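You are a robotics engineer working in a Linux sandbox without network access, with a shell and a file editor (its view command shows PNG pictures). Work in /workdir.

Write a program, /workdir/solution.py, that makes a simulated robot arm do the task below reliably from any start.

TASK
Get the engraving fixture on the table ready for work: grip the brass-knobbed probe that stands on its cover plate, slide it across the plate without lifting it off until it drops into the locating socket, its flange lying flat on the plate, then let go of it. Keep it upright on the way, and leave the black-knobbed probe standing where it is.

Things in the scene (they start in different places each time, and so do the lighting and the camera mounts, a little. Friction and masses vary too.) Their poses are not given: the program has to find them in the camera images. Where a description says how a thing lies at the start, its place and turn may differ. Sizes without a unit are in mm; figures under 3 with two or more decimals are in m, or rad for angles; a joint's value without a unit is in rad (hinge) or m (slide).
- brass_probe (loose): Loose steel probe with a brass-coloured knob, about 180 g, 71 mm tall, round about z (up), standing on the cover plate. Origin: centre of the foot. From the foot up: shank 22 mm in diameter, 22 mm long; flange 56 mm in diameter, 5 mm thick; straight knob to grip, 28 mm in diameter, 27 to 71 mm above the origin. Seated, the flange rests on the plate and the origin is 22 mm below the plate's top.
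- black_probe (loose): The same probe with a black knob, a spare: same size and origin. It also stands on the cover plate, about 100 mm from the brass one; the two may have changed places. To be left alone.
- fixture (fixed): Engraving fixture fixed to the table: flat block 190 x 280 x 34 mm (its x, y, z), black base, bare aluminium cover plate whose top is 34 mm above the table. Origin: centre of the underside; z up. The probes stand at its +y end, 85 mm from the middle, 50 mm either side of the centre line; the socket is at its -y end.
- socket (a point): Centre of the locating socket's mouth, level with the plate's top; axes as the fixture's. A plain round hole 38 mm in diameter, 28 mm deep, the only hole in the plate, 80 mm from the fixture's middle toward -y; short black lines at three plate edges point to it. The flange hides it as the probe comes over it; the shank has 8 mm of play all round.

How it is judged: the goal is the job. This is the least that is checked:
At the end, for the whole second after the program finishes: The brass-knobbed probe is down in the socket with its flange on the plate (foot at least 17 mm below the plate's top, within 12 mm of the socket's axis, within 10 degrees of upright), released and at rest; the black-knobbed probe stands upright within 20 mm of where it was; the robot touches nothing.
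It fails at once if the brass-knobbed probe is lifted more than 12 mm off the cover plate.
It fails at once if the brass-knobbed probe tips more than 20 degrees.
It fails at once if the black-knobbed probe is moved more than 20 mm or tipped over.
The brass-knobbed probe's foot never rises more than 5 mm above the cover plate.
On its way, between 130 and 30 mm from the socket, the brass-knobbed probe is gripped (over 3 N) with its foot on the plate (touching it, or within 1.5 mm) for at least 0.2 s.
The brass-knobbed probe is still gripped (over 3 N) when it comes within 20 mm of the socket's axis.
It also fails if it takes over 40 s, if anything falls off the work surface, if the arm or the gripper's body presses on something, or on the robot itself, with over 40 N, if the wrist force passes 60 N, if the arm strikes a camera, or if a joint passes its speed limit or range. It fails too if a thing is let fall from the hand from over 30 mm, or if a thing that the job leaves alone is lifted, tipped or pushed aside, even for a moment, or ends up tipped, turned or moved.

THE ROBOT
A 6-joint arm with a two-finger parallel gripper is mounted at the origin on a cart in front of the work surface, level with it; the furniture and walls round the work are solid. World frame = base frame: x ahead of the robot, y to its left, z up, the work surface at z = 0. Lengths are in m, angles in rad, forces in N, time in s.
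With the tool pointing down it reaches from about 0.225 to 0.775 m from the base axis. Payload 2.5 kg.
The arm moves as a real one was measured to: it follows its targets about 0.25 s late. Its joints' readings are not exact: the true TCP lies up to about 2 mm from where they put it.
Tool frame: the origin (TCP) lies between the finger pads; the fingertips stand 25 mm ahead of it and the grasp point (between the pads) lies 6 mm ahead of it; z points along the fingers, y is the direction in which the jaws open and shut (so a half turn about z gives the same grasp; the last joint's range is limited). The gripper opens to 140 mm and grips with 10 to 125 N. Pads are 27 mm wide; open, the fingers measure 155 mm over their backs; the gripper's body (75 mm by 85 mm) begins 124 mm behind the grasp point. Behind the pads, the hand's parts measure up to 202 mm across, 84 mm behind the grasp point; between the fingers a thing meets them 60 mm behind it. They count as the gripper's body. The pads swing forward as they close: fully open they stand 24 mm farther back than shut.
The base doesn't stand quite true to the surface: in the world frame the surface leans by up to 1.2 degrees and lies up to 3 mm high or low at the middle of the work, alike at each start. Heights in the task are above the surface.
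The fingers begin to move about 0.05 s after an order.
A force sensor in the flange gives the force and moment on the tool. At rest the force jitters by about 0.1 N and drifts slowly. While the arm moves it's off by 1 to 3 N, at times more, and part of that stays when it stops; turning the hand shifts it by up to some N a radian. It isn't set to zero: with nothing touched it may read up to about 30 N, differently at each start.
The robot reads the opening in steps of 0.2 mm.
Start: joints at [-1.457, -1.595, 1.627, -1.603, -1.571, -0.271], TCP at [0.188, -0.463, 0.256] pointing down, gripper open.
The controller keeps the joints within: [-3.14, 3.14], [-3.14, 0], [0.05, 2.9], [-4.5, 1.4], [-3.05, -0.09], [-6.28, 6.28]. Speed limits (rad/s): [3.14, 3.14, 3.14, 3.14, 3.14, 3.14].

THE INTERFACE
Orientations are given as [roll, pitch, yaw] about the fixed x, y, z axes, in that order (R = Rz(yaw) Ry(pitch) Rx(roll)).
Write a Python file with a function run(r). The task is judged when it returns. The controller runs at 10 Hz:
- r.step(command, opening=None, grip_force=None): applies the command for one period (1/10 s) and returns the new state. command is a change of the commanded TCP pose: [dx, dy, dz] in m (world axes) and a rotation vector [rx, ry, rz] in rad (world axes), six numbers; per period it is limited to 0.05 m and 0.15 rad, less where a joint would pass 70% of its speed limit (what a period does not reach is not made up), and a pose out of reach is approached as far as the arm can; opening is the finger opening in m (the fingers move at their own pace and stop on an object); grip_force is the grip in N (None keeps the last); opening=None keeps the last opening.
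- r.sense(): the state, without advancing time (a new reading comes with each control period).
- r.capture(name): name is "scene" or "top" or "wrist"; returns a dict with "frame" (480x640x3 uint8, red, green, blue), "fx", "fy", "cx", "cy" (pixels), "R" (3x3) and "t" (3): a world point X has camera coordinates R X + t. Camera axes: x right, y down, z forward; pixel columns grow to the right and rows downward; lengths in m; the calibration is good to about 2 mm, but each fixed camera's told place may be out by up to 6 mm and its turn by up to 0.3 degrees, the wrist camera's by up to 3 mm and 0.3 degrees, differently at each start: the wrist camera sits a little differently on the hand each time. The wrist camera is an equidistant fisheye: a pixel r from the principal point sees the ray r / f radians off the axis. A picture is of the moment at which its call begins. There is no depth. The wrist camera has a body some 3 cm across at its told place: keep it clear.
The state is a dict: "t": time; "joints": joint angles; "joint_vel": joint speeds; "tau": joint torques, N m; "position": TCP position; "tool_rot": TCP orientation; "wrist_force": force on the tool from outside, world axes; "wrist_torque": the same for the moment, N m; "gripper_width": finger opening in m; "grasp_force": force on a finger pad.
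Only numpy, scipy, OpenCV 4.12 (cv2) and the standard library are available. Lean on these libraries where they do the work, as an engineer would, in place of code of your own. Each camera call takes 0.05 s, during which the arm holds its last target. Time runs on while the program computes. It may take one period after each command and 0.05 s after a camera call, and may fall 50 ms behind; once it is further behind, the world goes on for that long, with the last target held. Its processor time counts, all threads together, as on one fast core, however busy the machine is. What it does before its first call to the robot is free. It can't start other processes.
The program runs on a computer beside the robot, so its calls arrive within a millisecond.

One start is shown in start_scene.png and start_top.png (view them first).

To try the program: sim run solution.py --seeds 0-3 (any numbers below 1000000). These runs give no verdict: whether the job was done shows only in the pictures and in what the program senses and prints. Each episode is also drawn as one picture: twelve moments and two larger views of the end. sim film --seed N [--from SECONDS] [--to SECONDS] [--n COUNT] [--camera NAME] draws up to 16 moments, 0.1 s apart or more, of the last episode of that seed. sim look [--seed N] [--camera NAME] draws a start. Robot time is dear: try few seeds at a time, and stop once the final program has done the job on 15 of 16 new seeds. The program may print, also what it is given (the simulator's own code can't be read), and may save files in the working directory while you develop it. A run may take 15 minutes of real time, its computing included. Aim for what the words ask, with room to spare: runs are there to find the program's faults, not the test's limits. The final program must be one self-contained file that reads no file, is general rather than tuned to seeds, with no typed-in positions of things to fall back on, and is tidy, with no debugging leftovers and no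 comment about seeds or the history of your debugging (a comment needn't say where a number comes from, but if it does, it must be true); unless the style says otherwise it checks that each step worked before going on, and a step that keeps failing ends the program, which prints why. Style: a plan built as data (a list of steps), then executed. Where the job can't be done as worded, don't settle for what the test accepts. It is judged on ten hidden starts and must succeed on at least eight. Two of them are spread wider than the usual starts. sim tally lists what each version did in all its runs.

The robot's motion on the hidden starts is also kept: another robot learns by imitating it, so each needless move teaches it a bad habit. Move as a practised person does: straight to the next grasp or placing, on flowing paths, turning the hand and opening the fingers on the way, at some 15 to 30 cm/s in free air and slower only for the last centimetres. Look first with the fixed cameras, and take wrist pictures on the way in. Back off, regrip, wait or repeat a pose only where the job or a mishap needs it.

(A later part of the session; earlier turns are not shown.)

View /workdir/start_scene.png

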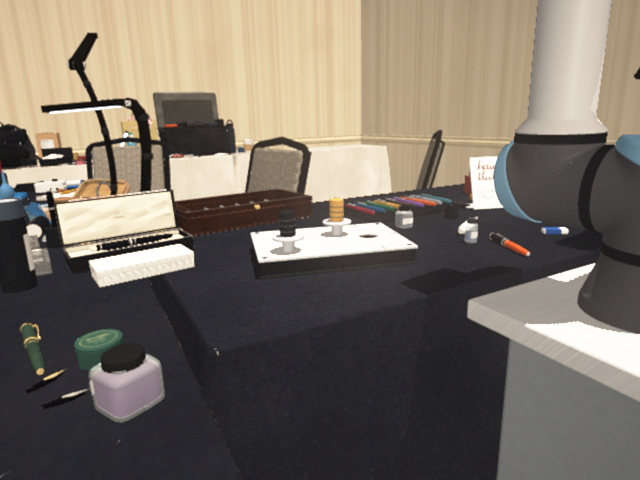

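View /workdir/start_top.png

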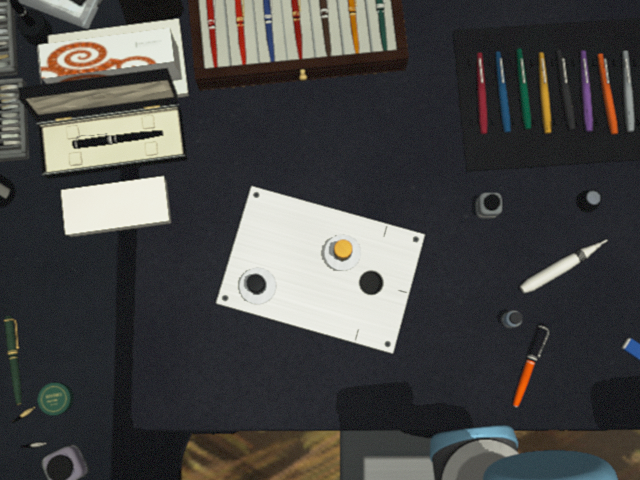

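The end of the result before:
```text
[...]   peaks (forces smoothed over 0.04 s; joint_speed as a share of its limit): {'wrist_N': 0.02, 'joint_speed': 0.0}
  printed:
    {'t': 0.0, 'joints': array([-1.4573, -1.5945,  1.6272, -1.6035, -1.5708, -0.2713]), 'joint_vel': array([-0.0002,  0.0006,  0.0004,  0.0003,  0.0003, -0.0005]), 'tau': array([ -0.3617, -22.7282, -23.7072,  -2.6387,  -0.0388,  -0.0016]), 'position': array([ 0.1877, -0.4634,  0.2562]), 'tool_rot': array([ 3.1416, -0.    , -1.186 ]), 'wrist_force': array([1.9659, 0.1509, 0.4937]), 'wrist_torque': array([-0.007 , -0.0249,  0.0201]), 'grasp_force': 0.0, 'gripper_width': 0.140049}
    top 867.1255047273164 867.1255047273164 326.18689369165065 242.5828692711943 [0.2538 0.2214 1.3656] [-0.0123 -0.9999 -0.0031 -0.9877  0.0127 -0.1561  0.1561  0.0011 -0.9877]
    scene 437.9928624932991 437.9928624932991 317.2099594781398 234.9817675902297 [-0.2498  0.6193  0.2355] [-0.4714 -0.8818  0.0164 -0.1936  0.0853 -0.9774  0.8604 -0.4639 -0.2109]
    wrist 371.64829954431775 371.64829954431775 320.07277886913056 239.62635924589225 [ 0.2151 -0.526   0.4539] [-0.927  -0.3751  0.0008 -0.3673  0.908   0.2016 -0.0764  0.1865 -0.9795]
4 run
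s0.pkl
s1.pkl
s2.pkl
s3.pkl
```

```bash
cd /workdir; cat > vis.py <<'E'
import cv2
import numpy as np
from scipy.optimize import least_squares

PLATE_Z=0.034; PLATE_SIZE=(0.190,0.280); SOCKET_R=0.019; SOCKET_OFF=0.080
KNOB_R=0.014; KNOB_Z=(0.027,0.071); FLANGE_R=0.028
class Camera:
    def __init__(self, shot, fisheye=False):
        self.image = np.asarray(shot["frame"])
        self.R, self.t = np.asarray(shot["R"], float), np.asarray(shot["t"], float)
        self.f = np.array([shot["fx"], shot["fy"]]); self.c = np.array([shot["cx"], shot["cy"]])
        self.fisheye = fisheye
        self.origin = -self.R.T @ self.t
    def project(self, X):
        p = X @ self.R.T + self.t
        if self.fisheye:
            rho = np.maximum(np.hypot(p[..., 0], p[..., 1]), 1e-9)
            k = np.arctan2(rho, p[..., 2]) / rho
        else:
            k = 1 / p[..., 2]
        return p[..., :2] * k[..., None] * self.f + self.c
    def on_plane(self, px, z):
        u = (np.asarray(px, float) - self.c) / self.f
        if self.fisheye:
            a = np.maximum(np.linalg.norm(u, axis=-1, keepdims=True), 1e-9)
            u = u * np.tan(a) / a
        d = np.concatenate([u, np.ones_like(u[..., :1])], -1) @ self.R
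        return (self.origin + d * (z - self.origin[2]) / d[..., 2:])[..., :2]
E
python3 -c "
import pickle,cv2,numpy as np
o=[]
for i in range(4):
    d=pickle.load(open(f'data/s{i}.pkl','rb'))
    f=d['top']['frame']; o.append(cv2.resize(f[90:370,150:470,::-1],None,fx=3,fy=3,interpolation=cv2.INTER_CUBIC))
cv2.imwrite('m.png',np.vstack([np.hstack(o[:2]),np.hstack(o[2:])]))
"
```

View /workdir/m.png

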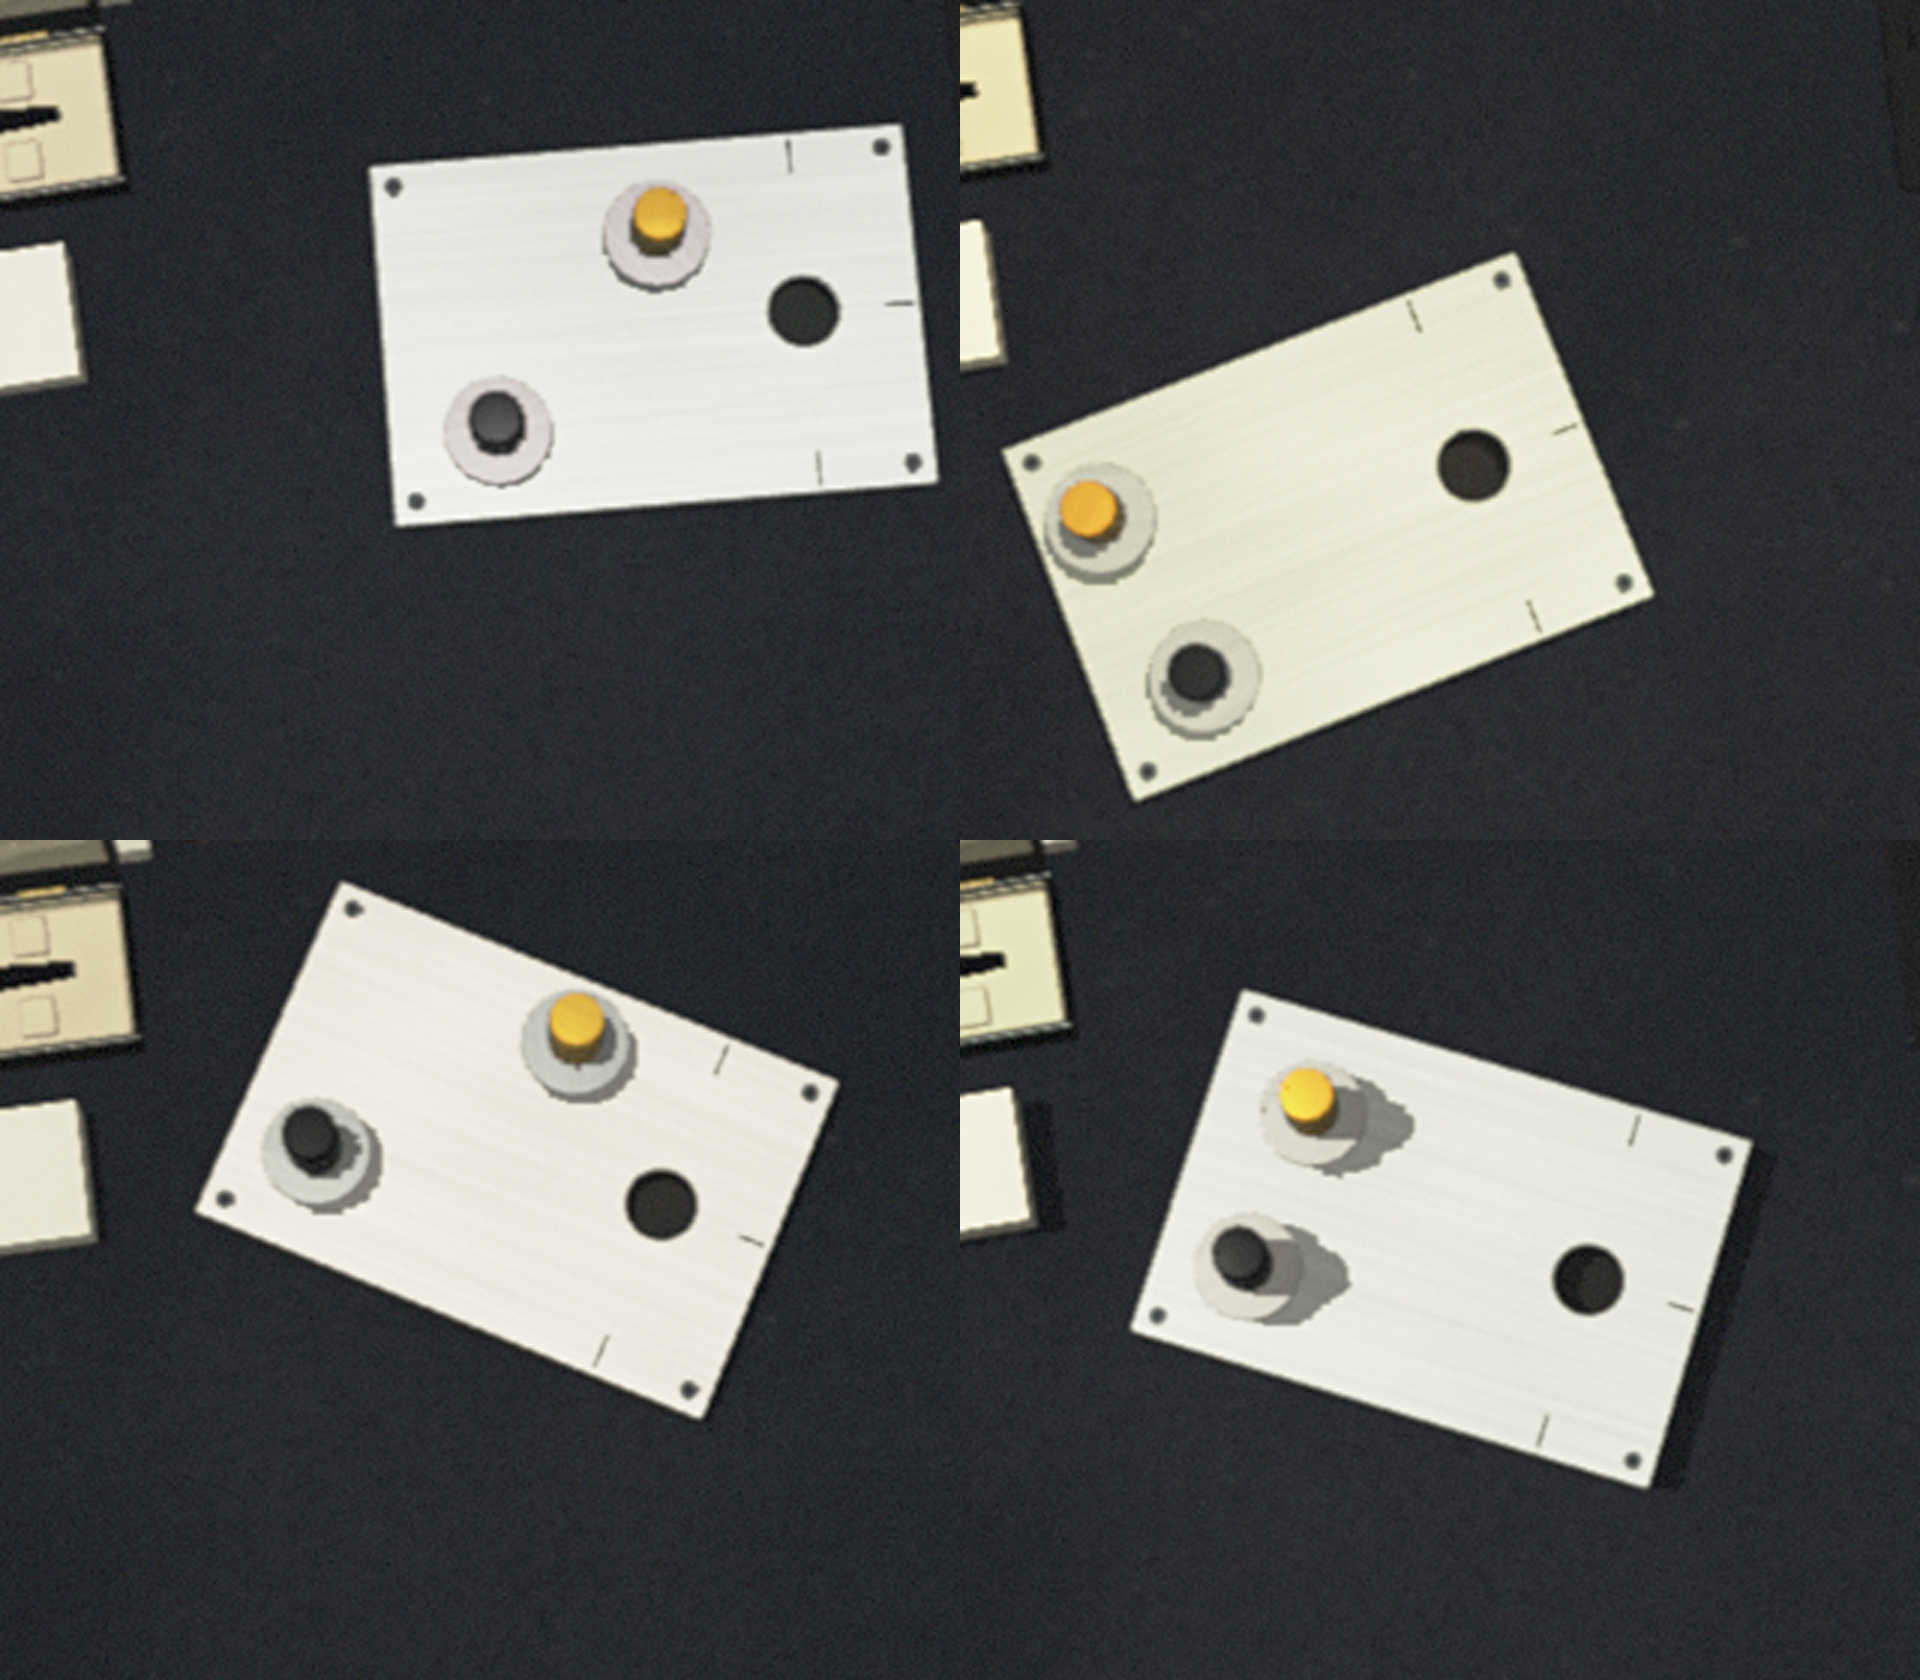

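```bash
cd /workdir; cat >> vis.py <<'E'

def brass_mask(image):
    rgb = cv2.blur(image, (3, 3)).astype(np.float32)
    red, green, blue = rgb[..., 0], rgb[..., 1], rgb[..., 2]
    return ((red - blue > 0.4 * red) & (green - blue > 0.25 * green) & (red > 45)).astype(np.uint8)

def dark_mask(image, level):
    return (image.max(axis=2) < 0.36 * level).astype(np.uint8)

def outlines(mask, min_area=30):
    cs, _ = cv2.findContours(mask, cv2.RETR_EXTERNAL, cv2.CHAIN_APPROX_NONE)
    return [c[:, 0].astype(float) for c in cs if cv2.contourArea(c) > min_area]

def fit_cylinder(cam, outline, radius, z_low, z_high, guess=None):
    pts = cam.on_plane(outline, z_high)
    eye = cam.origin
    k = (eye[2] - z_high) / (eye[2] - np.linspace(z_low, z_high, 12))
    def gaps(c):
        centres = eye[:2] + (c - eye[:2]) * k[:, None]
        return (np.linalg.norm(pts[:, None] - centres, axis=2) - radius * k).min(axis=1)
    fit = least_squares(gaps, pts.mean(axis=0) if guess is None else guess, loss="cauchy", f_scale=0.001, x_scale=0.001, max_nfev=20)
    return fit.x, np.median(np.abs(fit.fun))

def survey(cam):
    grey = cam.image.max(axis=2)
    for thr in (90, 120, 150, 70):
        for o in outlines((grey > thr).astype(np.uint8), 8000):
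            centre, size, ang = rect = cv2.minAreaRect(cam.on_plane(o, PLATE_Z).astype(np.float32)*1000)
            if np.abs(np.sort(size)/1000 - PLATE_SIZE).max() < 0.012: break
        else: continue
        break
    corners = cv2.boxPoints(rect)/1000; centre=np.array(centre)/1000
    region = np.zeros(grey.shape, np.uint8)
    cv2.fillConvexPoly(region, cv2.convexHull(o.astype(np.int32)), 1)
    level = np.median(grey[region > 0])
    region = cv2.erode(region, np.ones((5,5),np.uint8))
    a=np.radians(ang+(90 if size[1]>size[0] else 0)); ax=np.array([np.cos(a),np.sin(a)])
    darks = outlines(dark_mask(cam.image, level) & region & (1-brass_mask(cam.image)), 100)
    holes=[fit_cylinder(cam,d,SOCKET_R,PLATE_Z,PLATE_Z) for d in darks]
    i=int(np.argmin([min(np.linalg.norm(h[0]-centre-s*ax*SOCKET_OFF) for s in (1,-1))+3*h[1] for h in holes]))
    darks.pop(i)
    kz=PLATE_Z+np.array(KNOB_Z)
    black=fit_cylinder(cam,max(darks,key=len),KNOB_R,*kz)
    brass=fit_cylinder(cam,max(outlines(brass_mask(cam.image)&region),key=len),KNOB_R,*kz)
    return dict(socket=holes[i],black=black,brass=brass,size=size,centre=centre,level=level)
E
cat > t.py <<'E'
from vis import *
import pickle,time
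np.set_printoptions(precision=4,suppress=True)
for i in range(4):
    d=pickle.load(open(f'data/s{i}.pkl','rb'));t=time.time()
    print(survey(Camera(d['top'])),time.time()-t)
E
python3 t.py
cat vis.py > explore.py; cat >> explore.py <<'E'

import pickle, time
def run(r):
    log=[];shots=[]
    s=r.sense(); cmd=np.array(s['position']); yaw=s['tool_rot'][2]
    top=r.capture('top'); sv=survey(Camera(top))
    def go(p,y=None,**k):
        nonlocal cmd,yaw,s
        y=yaw if y is None else y
        s=r.step([*(p-cmd),0,0,y-yaw],**k); cmd=np.array(p); yaw=y
        log.append(dict(s,cmd=cmd.copy(),yaw=yaw))
    brass,sock=sv['brass'][0],sv['socket'][0]
    d=sock-brass; y1=np.arctan2(d[1],d[0]); y0=yaw
    G=np.array([*brass,PLATE_Z+0.027+0.010+0.025]); P0=cmd.copy()
    u=np.linspace(0,1,300)[:,None]
    path=(1-u)**3*P0+3*u*(1-u)**2*np.array([*brass,P0[2]])+3*u*u*(1-u)*(G+[0,0,.07])+u**3*G
    L=np.r_[0,np.cumsum(np.linalg.norm(np.diff(path,axis=0),axis=1))]
    x=0;v=0; off=np.zeros(3); want=np.zeros(3); tl=r.sense()['t']-.1
    kz=PLATE_Z+np.array(KNOB_Z)
    while x<L[-1]-1e-4:
        tn=r.sense()['t']; dt=min(tn-tl,.16); tl=tn
        v=min(v+.6*dt,.28,np.sqrt(2*.25*(L[-1]-x))); x=min(L[-1],x+v*dt)
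        off+=np.clip(want-off,-.005,.005)
        f=min(1,x/(L[-1]-.15))
        go(np.array([np.interp(x,L,path[:,i]) for i in range(3)])+off,y0+(y1-y0)*f*f*(3-2*f),opening=.07)
        if L[-1]-x<.25:
            w=r.capture('wrist'); shots.append((w,dict(s))); cam=Camera(w,True)
            px=cam.project(np.array([*brass,kz[1]]))
            os_=[o for o in outlines(brass_mask(cam.image),200) if np.linalg.norm(o.mean(0)-px)<45]
            if os_:
                c,e=fit_cylinder(cam,max(os_,key=len)[::2],KNOB_R,*kz)
                print('knob',s['t'],c-brass,e)
                if e<.001: want[:2]=c-brass
    G=G+want
    for i in range(5): go(G)
    shots.append((r.capture('wrist'),dict(s)))
    for i in range(10): go(G,opening=0.0,grip_force=30)
    shots.append((r.capture('wrist'),dict(s)))
    f0=log[-11]['wrist_force'][2]
    for i in range(15):
        if s['wrist_force'][2]-f0>5: break
        go(cmd-[0,0,.0002])
    for i in range(6): go(cmd)
    A=cmd.copy(); B=A+[*d,0]; n=int(np.linalg.norm(d)/.006)
    for i in range(n):
        f=(i+1)/n; p=A+(B-A)*f*f*(3-2*f); p[2]=cmd[2]+np.clip((s['wrist_force'][2]-f0-4)*2e-5,-.0004,.0004)
        go(p)
    shots.append((r.capture('wrist'),dict(s)))
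    for i in range(30):
        if s['wrist_force'][2]-f0>6: break
        go(cmd-[0,0,.002 if i<9 else .0007])
    for i in range(3): go(cmd)
    for i in range(6): go(cmd,opening=.06)
    for i in range(8): go(cmd+[0,0,.012])
    shots.append((r.capture('wrist'),dict(s)))
    pickle.dump(dict(log=log,shots=shots,top=top,sv=sv),open('/workdir/data/e0.pkl','wb'))
E
sim run explore.py --seeds 1
```

```text
{'socket': (array([0.5418, 0.0808]), np.float64(0.0018145663264988211)), 'black': (array([0.4717, 0.2402]), np.float64(0.0021114693525431834)), 'brass': (array([0.574 , 0.1572]), np.float64(0.0017005725441895277)), 'size': (193.81829833984375, 283.7634582519531), 'centre': array([0.5355, 0.1586]), 'level': np.float64(231.0)} 0.06357097625732422
{'socket': (array([0.4443, 0.2268]), np.float64(0.002107927014087272)), 'black': (array([0.3382, 0.3589]), np.float64(0.0015019930346245047)), 'brass': (array([0.4177, 0.4114]), np.float64(0.0009804219423838242)), 'size': (192.6181640625, 281.8956298828125), 'centre': array([0.4189, 0.3017]), 'level': np.float64(231.0)} 0.0445713996887207
{'socket': (array([0.5309, 0.169 ]), np.float64(0.0020208449802815755)), 'black': (array([0.5519, 0.3432]), np.float64(0.0016603914935354944)), 'brass': (array([0.6097, 0.2133]), np.float64(0.0012010954635970515)), 'size': (283.8364562988281, 194.21084594726562), 'centre': array([0.5642, 0.2422]), 'level': np.float64(235.0)} 0.053472280502319336
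{'socket': (array([0.4742, 0.1711]), np.float64(0.0021080810594150956)), 'black': (array([0.4799, 0.3465]), np.float64(0.0019502737136088827)), 'brass': (array([0.5609, 0.3119]), np.float64(0.0013689133015449897)), 'size': (283.6965637207031, 194.09921264648438), 'centre': array([0.5025, 0.2477]), 'level': np.float64(232.0)} 0.042601823806762695
seed 1: ran (14.5 s)
  peaks (forces smoothed over 0.04 s; joint_speed as a share of its limit): {'wrist_N': 27.93, 'joint_speed': 0.34}
  printed:
    knob 3.15 [-0.01458251 -0.01833001] 0.004964491783612769
    knob 3.3 [ 0.00430121 -0.00237128] 0.0012457359476194564
    knob 3.45 [ 0.00419745 -0.0059023 ] 0.0013150483554382718
    knob 3.6 [ 0.00568286 -0.00223601] 0.0011856946600547445
    knob 3.75 [ 0.00556092 -0.00146843] 0.0012990563751865709
    knob 3.9 [ 0.00572457 -0.00067561] 0.0011035775508255186
    knob 4.05 [ 0.00548393 -0.00102174] 0.0011805200010980045
seed 1 drawn, picture: /workdir/pics/film_5_1.png
1 run
```

```bash
cd /workdir; cat > show.py <<'E'
import pickle,sys,cv2,numpy as np
from vis import *
np.set_printoptions(precision=2,suppress=True,linewidth=200)
d=pickle.load(open(sys.argv[1],'rb'))
for s in d['log']:
    print('%.2f'%s['t'],s['cmd']*1000,(s['position']-s['cmd'])*1000,s['wrist_force'],s['wrist_torque'],'%.1f %.1f'%(s['gripper_width']*1000,s['grasp_force']),np.degrees(s['tool_rot'])[:2])
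sh=d['shots']; idx=np.linspace(0,len(sh)-1,12).round().astype(int)
im=[sh[i][0]['frame'][...,::-1] for i in idx]
cv2.imwrite('m.png',np.vstack([np.hstack(im[i:i+3]) for i in (0,3,6,9)]))
E
python3 show.py data/e0.pkl
```

View /workdir/m.png

View /workdir/pics/film_5_1.png

```text
0.15 [ 189.22 -457.64  256.2 ] [-1.46 -5.67  0.  ] [ 0.38 -4.2  -2.02] [-0.05  0.01  0.  ] 130.0 0.0 [180.  -0.]
0.25 [ 192.27 -446.04  256.19] [ -4.06 -15.42  -0.04] [ 0.59 -4.47 -2.65] [-0.08  0.02 -0.  ] 105.1 0.0 [180.   0.]
0.35 [ 196.84 -428.63  256.15] [ -7.18 -27.31  -0.02] [ 0.28 -4.74 -1.53] [-0.09  0.03  0.01] 80.1 0.0 [-180.      0.01]
0.45 [ 202.95 -405.42  256.06] [-10.48 -40.27   0.15] [-0.09 -4.8  -1.4 ] [-0.11  0.03  0.01] 69.9 0.0 [-180.      0.01]
0.55 [ 210.06 -378.34  255.9 ] [-13.32 -51.82   0.47] [ 0.74 -3.48 -0.86] [-0.09  0.04  0.01] 69.9 0.0 [-180.      0.02]
0.65 [ 217.18 -351.26  255.67] [-14.75 -58.43   0.88] [ 0.54 -4.35 -2.91] [-0.05  0.01  0.01] 69.9 0.0 [-180.      0.01]
0.75 [ 224.3  -324.18  255.36] [-15.29 -61.7    1.29] [ 0.87 -3.63 -3.92] [-0.02  0.    0.  ] 69.9 0.0 [-180.      0.01]
0.85 [ 231.42 -297.1   254.99] [-15.42 -63.22   1.62] [-0.33 -4.79 -2.2 ] [-0.01  0.    0.  ] 69.9 0.0 [180.   0.]
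0.95 [ 238.54 -270.03  254.53] [-15.36 -63.9    1.86] [ 0.63 -4.13 -1.76] [-0.  0.  0.] 69.9 0.0 [-180.    0.]
1.05 [ 245.66 -242.95  253.98] [-15.23 -64.2    2.03] [-0.77 -4.58 -0.57] [ 0.01 -0.    0.  ] 69.9 0.0 [180.  -0.]
1.15 [ 252.77 -215.88  253.34] [-15.08 -64.32   2.16] [-1.03 -4.99 -3.49] [0.03 0.01 0.  ] 69.9 0.0 [180.  -0.]
1.25 [ 259.89 -188.81  252.61] [-14.91 -64.39   2.28] [ 0.32 -4.3  -1.39] [ 0.    0.01 -0.  ] 69.9 0.0 [180.  -0.]
1.35 [ 267.01 -161.74  251.77] [-14.75 -64.43   2.4 ] [ 0.01 -4.35 -1.22] [ 0.01  0.01 -0.01] 69.9 0.0 [-180.     -0.01]
1.45 [ 274.12 -134.68  250.82] [-14.59 -64.48   2.53] [ 1.71 -3.27 -2.36] [0.02 0.   0.01] 69.9 0.0 [-180.     -0.01]
1.55 [ 281.23 -107.62  249.74] [-14.45 -64.53   2.67] [-0.09 -3.59 -1.54] [ 0.02  0.   -0.  ] 69.9 0.0 [-180.     -0.01]
1.65 [288.35 -80.56 248.54] [-14.34 -64.61   2.84] [-0.85 -2.77 -2.21] [0.02 0.   0.  ] 69.9 0.0 [-180.     -0.01]
1.75 [295.46 -53.51 247.19] [-14.26 -64.72   3.06] [-0.65 -4.01 -2.45] [ 0.02  0.01 -0.01] 69.9 0.0 [-179.99   -0.01]
1.85 [302.57 -26.47 245.68] [-14.19 -64.9    3.38] [ 0.54 -3.86  0.89] [0.03 0.02 0.  ] 69.9 0.0 [-179.99   -0.02]
1.95 [309.67   0.56 244.  ] [-14.22 -65.06   3.64] [ 1.14 -3.66 -2.42] [ 0.02  0.01 -0.  ] 69.9 0.0 [-180.     -0.01]
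2.05 [316.78  27.58 242.12] [-14.25 -65.27   4.07] [-0.37 -4.37 -1.41] [0.01 0.01 0.  ] 69.9 0.0 [-179.99   -0.01]
2.15 [323.87  54.58 240.04] [-14.3  -65.5    4.58] [-0.02 -2.88 -2.2 ] [ 0.01  0.02 -0.  ] 69.9 0.0 [-179.99   -0.01]
2.25 [330.97  81.57 237.71] [-14.34 -65.71   5.16] [ 1.3  -3.97 -2.48] [ 0.01  0.01 -0.01] 69.9 0.0 [-179.99   -0.01]
2.35 [338.06 108.53 235.11] [-14.39 -65.9    5.84] [-0.35 -4.21 -1.06] [0.02 0.01 0.  ] 69.9 0.0 [-179.99   -0.01]
2.45 [345.14 135.46 232.2 ] [-14.43 -66.03   6.61] [-0.73 -5.99 -1.35] [ 0.    0.01 -0.  ] 69.9 0.0 [-179.99   -0.01]
2.55 [352.21 162.36 228.94] [-14.46 -66.09   7.48] [-0.69 -4.28 -2.49] [ 0.01  0.01 -0.  ] 69.9 0.0 [-179.99   -0.  ]
2.65 [359.27 189.2  225.25] [-14.48 -66.07   8.48] [-0.23 -4.44 -0.62] [ 0.    0.02 -0.  ] 69.9 0.0 [-179.99   -0.  ]
2.75 [366.3  215.98 221.07] [-14.5  -65.97   9.62] [-0.76 -5.28  0.01] [ 0.01  0.01 -0.  ] 69.9 0.0 [-179.99   -0.  ]
2.85 [373.32 242.66 216.27] [-14.51 -65.78  10.96] [-0.19 -5.15 -1.53] [0.   0.02 0.  ] 69.9 0.0 [-179.99   -0.  ]
3.00 [383.76 282.39 207.58] [-15.41 -67.52  13.79] [-2.32 -5.73 -1.84] [-0.05  0.04 -0.01] 69.9 0.0 [179.99   0.  ]
3.15 [394.05 321.51 196.31] [-15.97 -69.42  18.12] [-0.78 -5.3  -0.82] [-0.05  0.05  0.  ] 69.9 0.0 [-180.    0.]
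3.30 [403.74 358.4  181.14] [-15.54 -67.81  24.02] [-1.37 -4.72 -2.13] [-0.03  0.03 -0.  ] 69.9 0.0 [-180.    0.]
3.45 [411.22 386.84 162.32] [-13.19 -58.37  30.32] [-1.08 -4.47 -0.43] [0.02 0.01 0.01] 69.9 0.0 [-180.    0.]
3.60 [415.78 404.19 139.99] [ -9.41 -42.37  36.34] [-0.9  -4.89 -2.83] [0.06 0.   0.  ] 69.9 0.0 [180.   0.]
3.75 [417.41 410.4  118.51] [ -5.04 -23.62  37.85] [ 0.83 -3.94 -1.64] [ 0.09 -0.01 -0.  ] 69.9 0.0 [179.99   0.  ]
3.90 [417.67 411.37 102.63] [-1.94 -9.88 32.4 ] [-1.77 -4.23 -2.11] [0.07 0.   0.01] 69.9 0.0 [179.98  -0.  ]
4.05 [417.68 411.4   96.  ] [-0.58 -3.35 20.28] [-0.78 -3.83 -1.78] [0.03 0.01 0.01] 69.9 0.0 [179.97  -0.01]
4.20 [417.68 411.4   96.  ] [-0.19 -1.05  7.97] [-1.08 -5.25 -2.05] [ 0.01  0.01 -0.01] 69.9 0.0 [179.97  -0.01]
4.30 [417.68 411.4   96.  ] [-0.1  -0.48  3.75] [-0.86 -4.49 -1.78] [-0.    0.01 -0.01] 69.9 0.0 [179.98  -0.01]
4.40 [417.68 411.4   96.  ] [-0.05 -0.23  1.7 ] [-1.26 -4.69 -1.46] [-0.    0.02 -0.01] 69.9 0.0 [179.99  -0.01]
4.50 [417.68 411.4   96.  ] [-0.02 -0.1   0.76] [-0.86 -4.86 -1.32] [-0.01  0.02  0.01] 69.9 0.0 [179.99  -0.  ]
4.60 [417.68 411.4   96.  ] [-0.01 -0.05  0.34] [-0.77 -4.96 -1.74] [-0.    0.01 -0.  ] 69.9 0.0 [180.  -0.]
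4.75 [417.68 411.4   96.  ] [ 0.   -0.02  0.1 ] [-0.96 -4.61 -1.65] [ 0.    0.01 -0.  ] 60.1 0.0 [180.  -0.]
4.85 [417.68 411.4   96.  ] [-0.   -0.01  0.04] [-1.3  -4.59 -1.32] [ 0.1  -0.4   0.01] 35.2 1.4 [180.  -0.]
4.95 [417.68 411.4   96.  ] [0.06 0.06 0.21] [-1.64 -5.32  1.23] [-0.12  0.29 -0.01] 26.3 31.8 [-179.98    0.01]
5.05 [417.68 411.4   96.  ] [0.05 0.06 0.21] [-1.75 -5.19  1.3 ] [-0.12  0.3  -0.01] 26.3 31.8 [-179.98    0.01]
5.15 [417.68 411.4   96.  ] [0.05 0.07 0.21] [-1.75 -5.2   1.47] [-0.13  0.31 -0.  ] 26.3 31.8 [-179.98    0.01]
5.25 [417.68 411.4   96.  ] [0.06 0.06 0.21] [-1.89 -5.3   1.23] [-0.13  0.31 -0.01] 26.3 31.8 [-179.98    0.01]
5.35 [417.68 411.4   96.  ] [0.06 0.06 0.21] [-1.7  -5.2   1.17] [-0.13  0.31 -0.01] 26.3 31.8 [-179.98    0.01]
5.45 [417.68 411.4   96.  ] [0.05 0.06 0.2 ] [-1.83 -5.3   1.27] [-0.13  0.31 -0.01] 26.3 31.8 [-179.98    0.01]
5.55 [417.68 411.4   96.  ] [0.05 0.07 0.21] [-1.81 -5.2   1.39] [-0.13  0.31 -0.01] 26.3 31.8 [-179.98    0.01]
5.65 [417.68 411.4   96.  ] [0.06 0.06 0.21] [-1.87 -5.2   1.24] [-0.13  0.31 -0.01] 26.3 31.8 [-179.98    0.01]
5.80 [417.68 411.4   95.8 ] [0.05 0.07 0.41] [-1.76 -5.2   1.55] [-0.13  0.33 -0.01] 26.3 31.8 [-179.98    0.01]
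5.90 [417.68 411.4   95.6 ] [0.06 0.08 0.58] [-2.14 -5.3   2.66] [-0.2   0.45 -0.02] 26.3 31.9 [-179.98    0.01]
6.00 [417.68 411.4   95.4 ] [0.08 0.11 0.76] [-3.09 -5.8   4.37] [-0.29  0.64 -0.01] 26.3 32.1 [-179.97    0.02]
6.10 [417.68 411.4   95.4 ] [0.1  0.13 0.72] [-3.33 -5.77  6.43] [-0.4   0.85 -0.01] 26.3 32.2 [-179.96    0.02]
6.20 [417.68 411.4   95.4 ] [0.12 0.15 0.7 ] [-3.64 -5.84  7.36] [-0.47  0.98 -0.02] 26.3 32.2 [-179.95    0.03]
6.30 [417.68 411.4   95.4 ] [0.13 0.17 0.69] [-3.78 -6.17  7.76] [-0.52  1.06 -0.02] 26.3 32.3 [-179.95    0.03]
6.40 [417.68 411.4   95.4 ] [0.14 0.17 0.69] [-4.02 -6.24  8.17] [-0.54  1.09 -0.02] 26.3 32.3 [-179.94    0.03]
6.50 [417.68 411.4   95.4 ] [0.13 0.18 0.69] [-4.06 -6.19  8.27] [-0.55  1.12 -0.02] 26.3 32.3 [-179.94    0.03]
6.60 [417.68 411.4   95.4 ] [0.13 0.18 0.69] [-3.91 -6.04  8.2 ] [-0.56  1.12 -0.02] 26.3 32.3 [-179.94    0.03]
6.70 [417.76 410.84  95.52] [0.06 0.72 0.56] [-4.08 -6.2   8.13] [-0.53  1.1  -0.03] 26.3 32.3 [-179.94    0.03]
6.80 [418.   409.19  95.64] [-0.13  2.19  0.46] [-3.57 -5.21  6.65] [-0.26  0.93 -0.01] 26.3 32.2 [-179.94    0.03]
6.90 [418.38 406.55  95.72] [-0.45  4.32  0.41] [-2.69 -3.15  4.99] [ 0.49  0.64 -0.02] 26.3 32.1 [-179.94    0.06]
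7.00 [418.89 402.97  95.78] [-0.66  6.5   0.4 ] [-1.11 -2.86  3.68] [ 0.61  0.18 -0.  ] 26.3 32.1 [-179.93    0.06]
7.10 [419.53 398.54  95.81] [-0.96  8.57  0.39] [-1.65 -2.85  3.12] [ 0.57  0.15 -0.01] 26.3 32.0 [-179.93    0.06]
7.20 [420.29 393.33  95.82] [-1.25 10.54  0.4 ] [-1.75 -2.94  2.48] [ 0.55  0.16 -0.01] 26.3 32.0 [-179.94    0.05]
7.30 [421.14 387.41  95.83] [-1.56 12.35  0.35] [-1.48 -3.73  1.39] [ 0.49  0.14 -0.01] 26.3 32.0 [-179.95    0.05]
7.40 [422.09 380.86  95.81] [-1.78 14.03  0.39] [-1.25 -3.45  2.  ] [ 0.49  0.15 -0.01] 26.3 32.0 [-179.95    0.04]
7.50 [423.11 373.76  95.81] [-1.97 15.57  0.41] [-1.32 -3.15  2.96] [ 0.5   0.15 -0.01] 26.3 32.0 [-179.95    0.05]
7.60 [424.21 366.16  95.82] [-2.13 16.92  0.42] [-1.25 -2.84  2.08] [ 0.52  0.14 -0.02] 26.3 32.0 [-179.95    0.05]
7.70 [425.36 358.16  95.82] [-2.27 18.11  0.45] [-1.34 -3.43  2.98] [ 0.53  0.15 -0.01] 26.3 32.0 [-179.94    0.05]
7.80 [426.56 349.83  95.83] [-2.37 19.11  0.47] [-1.91 -3.19  3.99] [ 0.55  0.16 -0.01] 26.3 32.0 [-179.94    0.05]
7.90 [427.8  341.24  95.87] [-2.46 19.94  0.45] [-1.59 -2.88  3.37] [ 0.57  0.16 -0.01] 26.3 32.0 [-179.94    0.05]
8.00 [429.07 332.45  95.89] [-2.53 20.59  0.46] [-1.69 -2.42  3.8 ] [ 0.59  0.17 -0.01] 26.3 32.0 [-179.93    0.05]
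8.10 [430.36 323.56  95.92] [-2.57 21.06  0.47] [-1.86 -2.74  3.94] [ 0.59  0.16 -0.  ] 26.3 32.1 [-179.93    0.05]
8.20 [431.64 314.63  95.95] [-2.59 21.35  0.47] [-1.28 -1.68  3.01] [ 0.6   0.16 -0.01] 26.3 32.1 [-179.93    0.05]
8.30 [432.93 305.74  95.97] [-2.58 21.46  0.49] [-1.86 -2.13  4.45] [ 0.61  0.18 -0.01] 26.3 32.1 [-179.93    0.05]
8.40 [434.19 296.96  96.01] [-2.56 21.4   0.48] [-0.77 -2.68  4.31] [ 0.63  0.17 -0.01] 26.3 32.1 [-179.92    0.05]
8.50 [435.43 288.37  96.05] [-2.51 21.16  0.48] [-1.08 -2.69  3.85] [ 0.64  0.18 -0.01] 26.3 32.2 [-179.92    0.05]
8.60 [436.64 280.03  96.09] [-2.44 20.74  0.48] [-1.87 -1.58  3.69] [ 0.63  0.17 -0.01] 26.3 32.2 [-179.92    0.05]
8.70 [437.79 272.03  96.11] [-2.35 20.14  0.49] [-1.33 -2.82  3.78] [ 0.64  0.18 -0.01] 26.3 32.2 [-179.92    0.05]
8.80 [438.89 264.44  96.14] [-2.24 19.37  0.49] [-1.25 -3.07  4.31] [ 0.65  0.18 -0.02] 26.3 32.2 [-179.92    0.05]
8.90 [439.91 257.33  96.19] [-2.1  18.42  0.49] [-1.83 -3.18  3.87] [ 0.65  0.18 -0.01] 26.3 32.2 [-179.92    0.05]
9.00 [440.86 250.78  96.22] [-1.95 17.3   0.48] [-1.42 -3.03  4.31] [ 0.66  0.18 -0.01] 26.3 32.2 [-179.92    0.04]
9.10 [441.71 244.86  96.26] [-1.77 16.    0.47] [-1.6  -3.19  4.55] [ 0.66  0.19 -0.01] 26.3 32.2 [-179.92    0.04]
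9.20 [442.46 239.65  96.3 ] [-1.56 14.51  0.47] [-0.86 -2.35  5.36] [ 0.66  0.18 -0.01] 26.3 32.2 [-179.91    0.04]
9.30 [443.1  235.22  96.37] [-1.32 12.87  0.47] [-0.94 -1.97  5.17] [ 0.69  0.19 -0.01] 26.3 32.2 [-179.91    0.04]
9.40 [443.62 231.65  96.43] [-1.11 11.    0.41] [-1.65 -2.57  3.74] [ 0.64  0.2  -0.01] 26.3 32.2 [-179.92    0.04]
9.50 [444.   229.    96.45] [-0.88  8.94  0.36] [-1.25 -3.2   3.16] [ 0.53  0.16 -0.  ] 26.3 32.1 [-179.93    0.03]
9.60 [444.24 227.36  96.47] [-0.65  6.69  0.29] [-1.18 -3.03  2.02] [ 0.43  0.1  -0.01] 26.3 32.0 [-179.94    0.03]
9.70 [444.32 226.79  96.47] [-0.64  4.09 -0.08] [-0.62 -4.63 -3.59] [-0.03  0.02  0.01] 26.3 31.6 [179.99  -0.  ]
9.85 [444.32 226.79  94.47] [-0.32  1.45  1.79] [-1.29 -4.77 -3.51] [-0.01  0.   -0.  ] 26.3 31.6 [179.97  -0.  ]
9.95 [444.32 226.79  92.47] [-0.19  0.67  3.21] [-1.27 -4.72 -4.03] [ 0.    0.   -0.01] 26.3 31.6 [179.98  -0.  ]
10.05 [444.32 226.79  90.47] [-0.15  0.29  3.95] [-0.43 -4.43 -3.2 ] [ 0.   -0.   -0.01] 26.3 31.6 [179.98  -0.  ]
10.15 [444.32 226.79  88.47] [-0.14  0.12  4.3 ] [-0.6  -4.76 -3.03] [-0.  0.  0.] 26.3 31.6 [179.97  -0.  ]
10.25 [444.32 226.79  86.47] [-0.13  0.04  4.47] [-0.74 -4.83 -3.57] [ 0.01  0.01 -0.  ] 26.3 31.6 [179.97  -0.  ]
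10.35 [444.32 226.79  84.47] [-0.13  0.01  4.54] [-0.83 -5.1  -3.31] [ 0.01  0.   -0.  ] 26.3 31.6 [179.97  -0.  ]
10.45 [444.32 226.79  82.47] [-0.13 -0.01  4.58] [-0.69 -4.46 -2.88] [ 0.   -0.   -0.01] 26.3 31.6 [179.97  -0.  ]
10.55 [444.32 226.79  80.47] [-0.13 -0.02  4.59] [-0.8  -4.87 -3.91] [ 0.01  0.01 -0.01] 26.3 31.6 [179.97  -0.  ]
10.65 [444.32 226.79  78.47] [-0.13 -0.03  4.59] [-0.75 -4.77 -3.75] [0.01 0.   0.  ] 26.3 31.6 [179.97  -0.  ]
10.75 [444.32 226.79  77.77] [-0.13 -0.02  3.32] [-0.67 -4.69 -3.85] [0.01 0.   0.01] 26.3 31.6 [179.97  -0.  ]
10.85 [444.32 226.79  77.07] [-0.15 -0.03  2.4 ] [-0.95 -4.22 -3.39] [0.01 0.01 0.01] 26.3 31.6 [179.97  -0.  ]
10.95 [444.32 226.79  76.37] [-0.15 -0.03  1.92] [-0.65 -4.43 -3.49] [ 0.02  0.01 -0.  ] 26.3 31.6 [179.97  -0.  ]
11.05 [444.32 226.79  75.67] [-0.14 -0.03  1.7 ] [-0.87 -4.47 -3.51] [0.01 0.   0.  ] 26.3 31.6 [179.97  -0.  ]
11.15 [444.32 226.79  74.97] [-0.15 -0.03  1.59] [-0.66 -4.79 -4.13] [ 0.01  0.01 -0.  ] 26.3 31.6 [179.97  -0.  ]
11.25 [444.32 226.79  74.27] [-0.14 -0.02  1.54] [-0.79 -4.88 -3.59] [ 0.01  0.01 -0.01] 26.3 31.6 [179.97  -0.  ]
11.35 [444.32 226.79  73.57] [-0.1  -0.03  1.56] [-1.26 -5.16  0.76] [-0.16  0.36  0.01] 26.3 31.8 [179.98  -0.  ]
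11.45 [444.32 226.79  72.87] [0.14 0.01 2.03] [-4.26 -6.09 11.41] [-0.46  1.63 -0.01] 26.3 32.2 [-179.97   -0.  ]
11.55 [444.32 226.79  72.87] [0.39 0.05 1.78] [-6.78 -6.61 19.97] [-0.69  2.49 -0.03] 26.3 32.7 [-179.91   -0.  ]
11.65 [444.32 226.79  72.87] [0.59 0.12 1.66] [-7.02 -6.59 22.35] [-0.66  2.45 -0.04] 26.3 32.9 [-179.86   -0.  ]
11.75 [444.32 226.79  72.87] [0.72 0.16 1.63] [-7.82 -6.5  25.15] [-0.73  2.75 -0.04] 26.3 33.1 [-179.83    0.  ]
11.85 [444.32 226.79  72.87] [0.34 0.1  0.83] [-1.39 -5.25 -1.2 ] [-0.02  0.05 -0.  ] 36.3 0.0 [-179.91    0.  ]
11.95 [444.32 226.79  72.87] [0.01 0.01 0.12] [-0.79 -5.09 -1.47] [-0.    0.02  0.  ] 59.2 0.0 [-179.99    0.  ]
12.05 [444.32 226.79  72.87] [ 0.   -0.    0.03] [-0.77 -5.07 -1.51] [-0.01  0.02  0.  ] 59.9 0.0 [-180.   -0.]
12.15 [444.32 226.79  72.87] [0.01 0.   0.01] [-0.78 -4.96 -1.67] [-0.01  0.01 -0.  ] 59.9 0.0 [-180.   -0.]
12.25 [444.32 226.79  72.87] [0. 0. 0.] [-0.52 -4.93 -1.54] [-0.01  0.02  0.  ] 59.9 0.0 [180.  -0.]
12.35 [444.32 226.79  72.87] [0. 0. 0.] [-0.58 -5.17 -1.5 ] [-0.    0.02  0.  ] 59.9 0.0 [180.  -0.]
12.45 [444.32 226.79  84.87] [ -0.08  -0.02 -11.79] [-0.65 -5.01 -1.78] [-0.01  0.01 -0.  ] 59.9 0.0 [179.98  -0.  ]
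12.55 [444.32 226.79  96.87] [ -0.13  -0.04 -20.27] [-0.4  -4.74 -1.62] [ 0.    0.02 -0.  ] 59.9 0.0 [179.96  -0.  ]
12.65 [444.32 226.79 108.87] [  0.02  -0.   -24.75] [-0.8  -4.59 -1.44] [-0.    0.02 -0.01] 59.9 0.0 [179.97  -0.  ]
12.75 [444.32 226.79 120.87] [  0.18   0.03 -26.91] [-1.85 -5.61 -1.37] [ 0.01  0.01 -0.02] 59.9 0.0 [179.98  -0.  ]
12.85 [444.32 226.79 132.87] [  0.28   0.06 -27.91] [-0.65 -4.29 -1.98] [0.01 0.01 0.  ] 59.9 0.0 [179.99  -0.  ]
12.95 [444.32 226.79 144.87] [  0.35   0.07 -28.36] [-0.47 -4.53 -0.96] [ 0.    0.01 -0.  ] 59.9 0.0 [180.  -0.]
13.05 [444.32 226.79 156.87] [  0.38   0.08 -28.56] [-1.45 -4.21 -1.52] [ 0.01  0.01 -0.  ] 59.9 0.0 [180.  -0.]
13.15 [444.32 226.79 168.87] [  0.4    0.08 -28.64] [-1.18 -3.99 -1.11] [-0.01  0.02 -0.  ] 59.9 0.0 [-180.   -0.]
```

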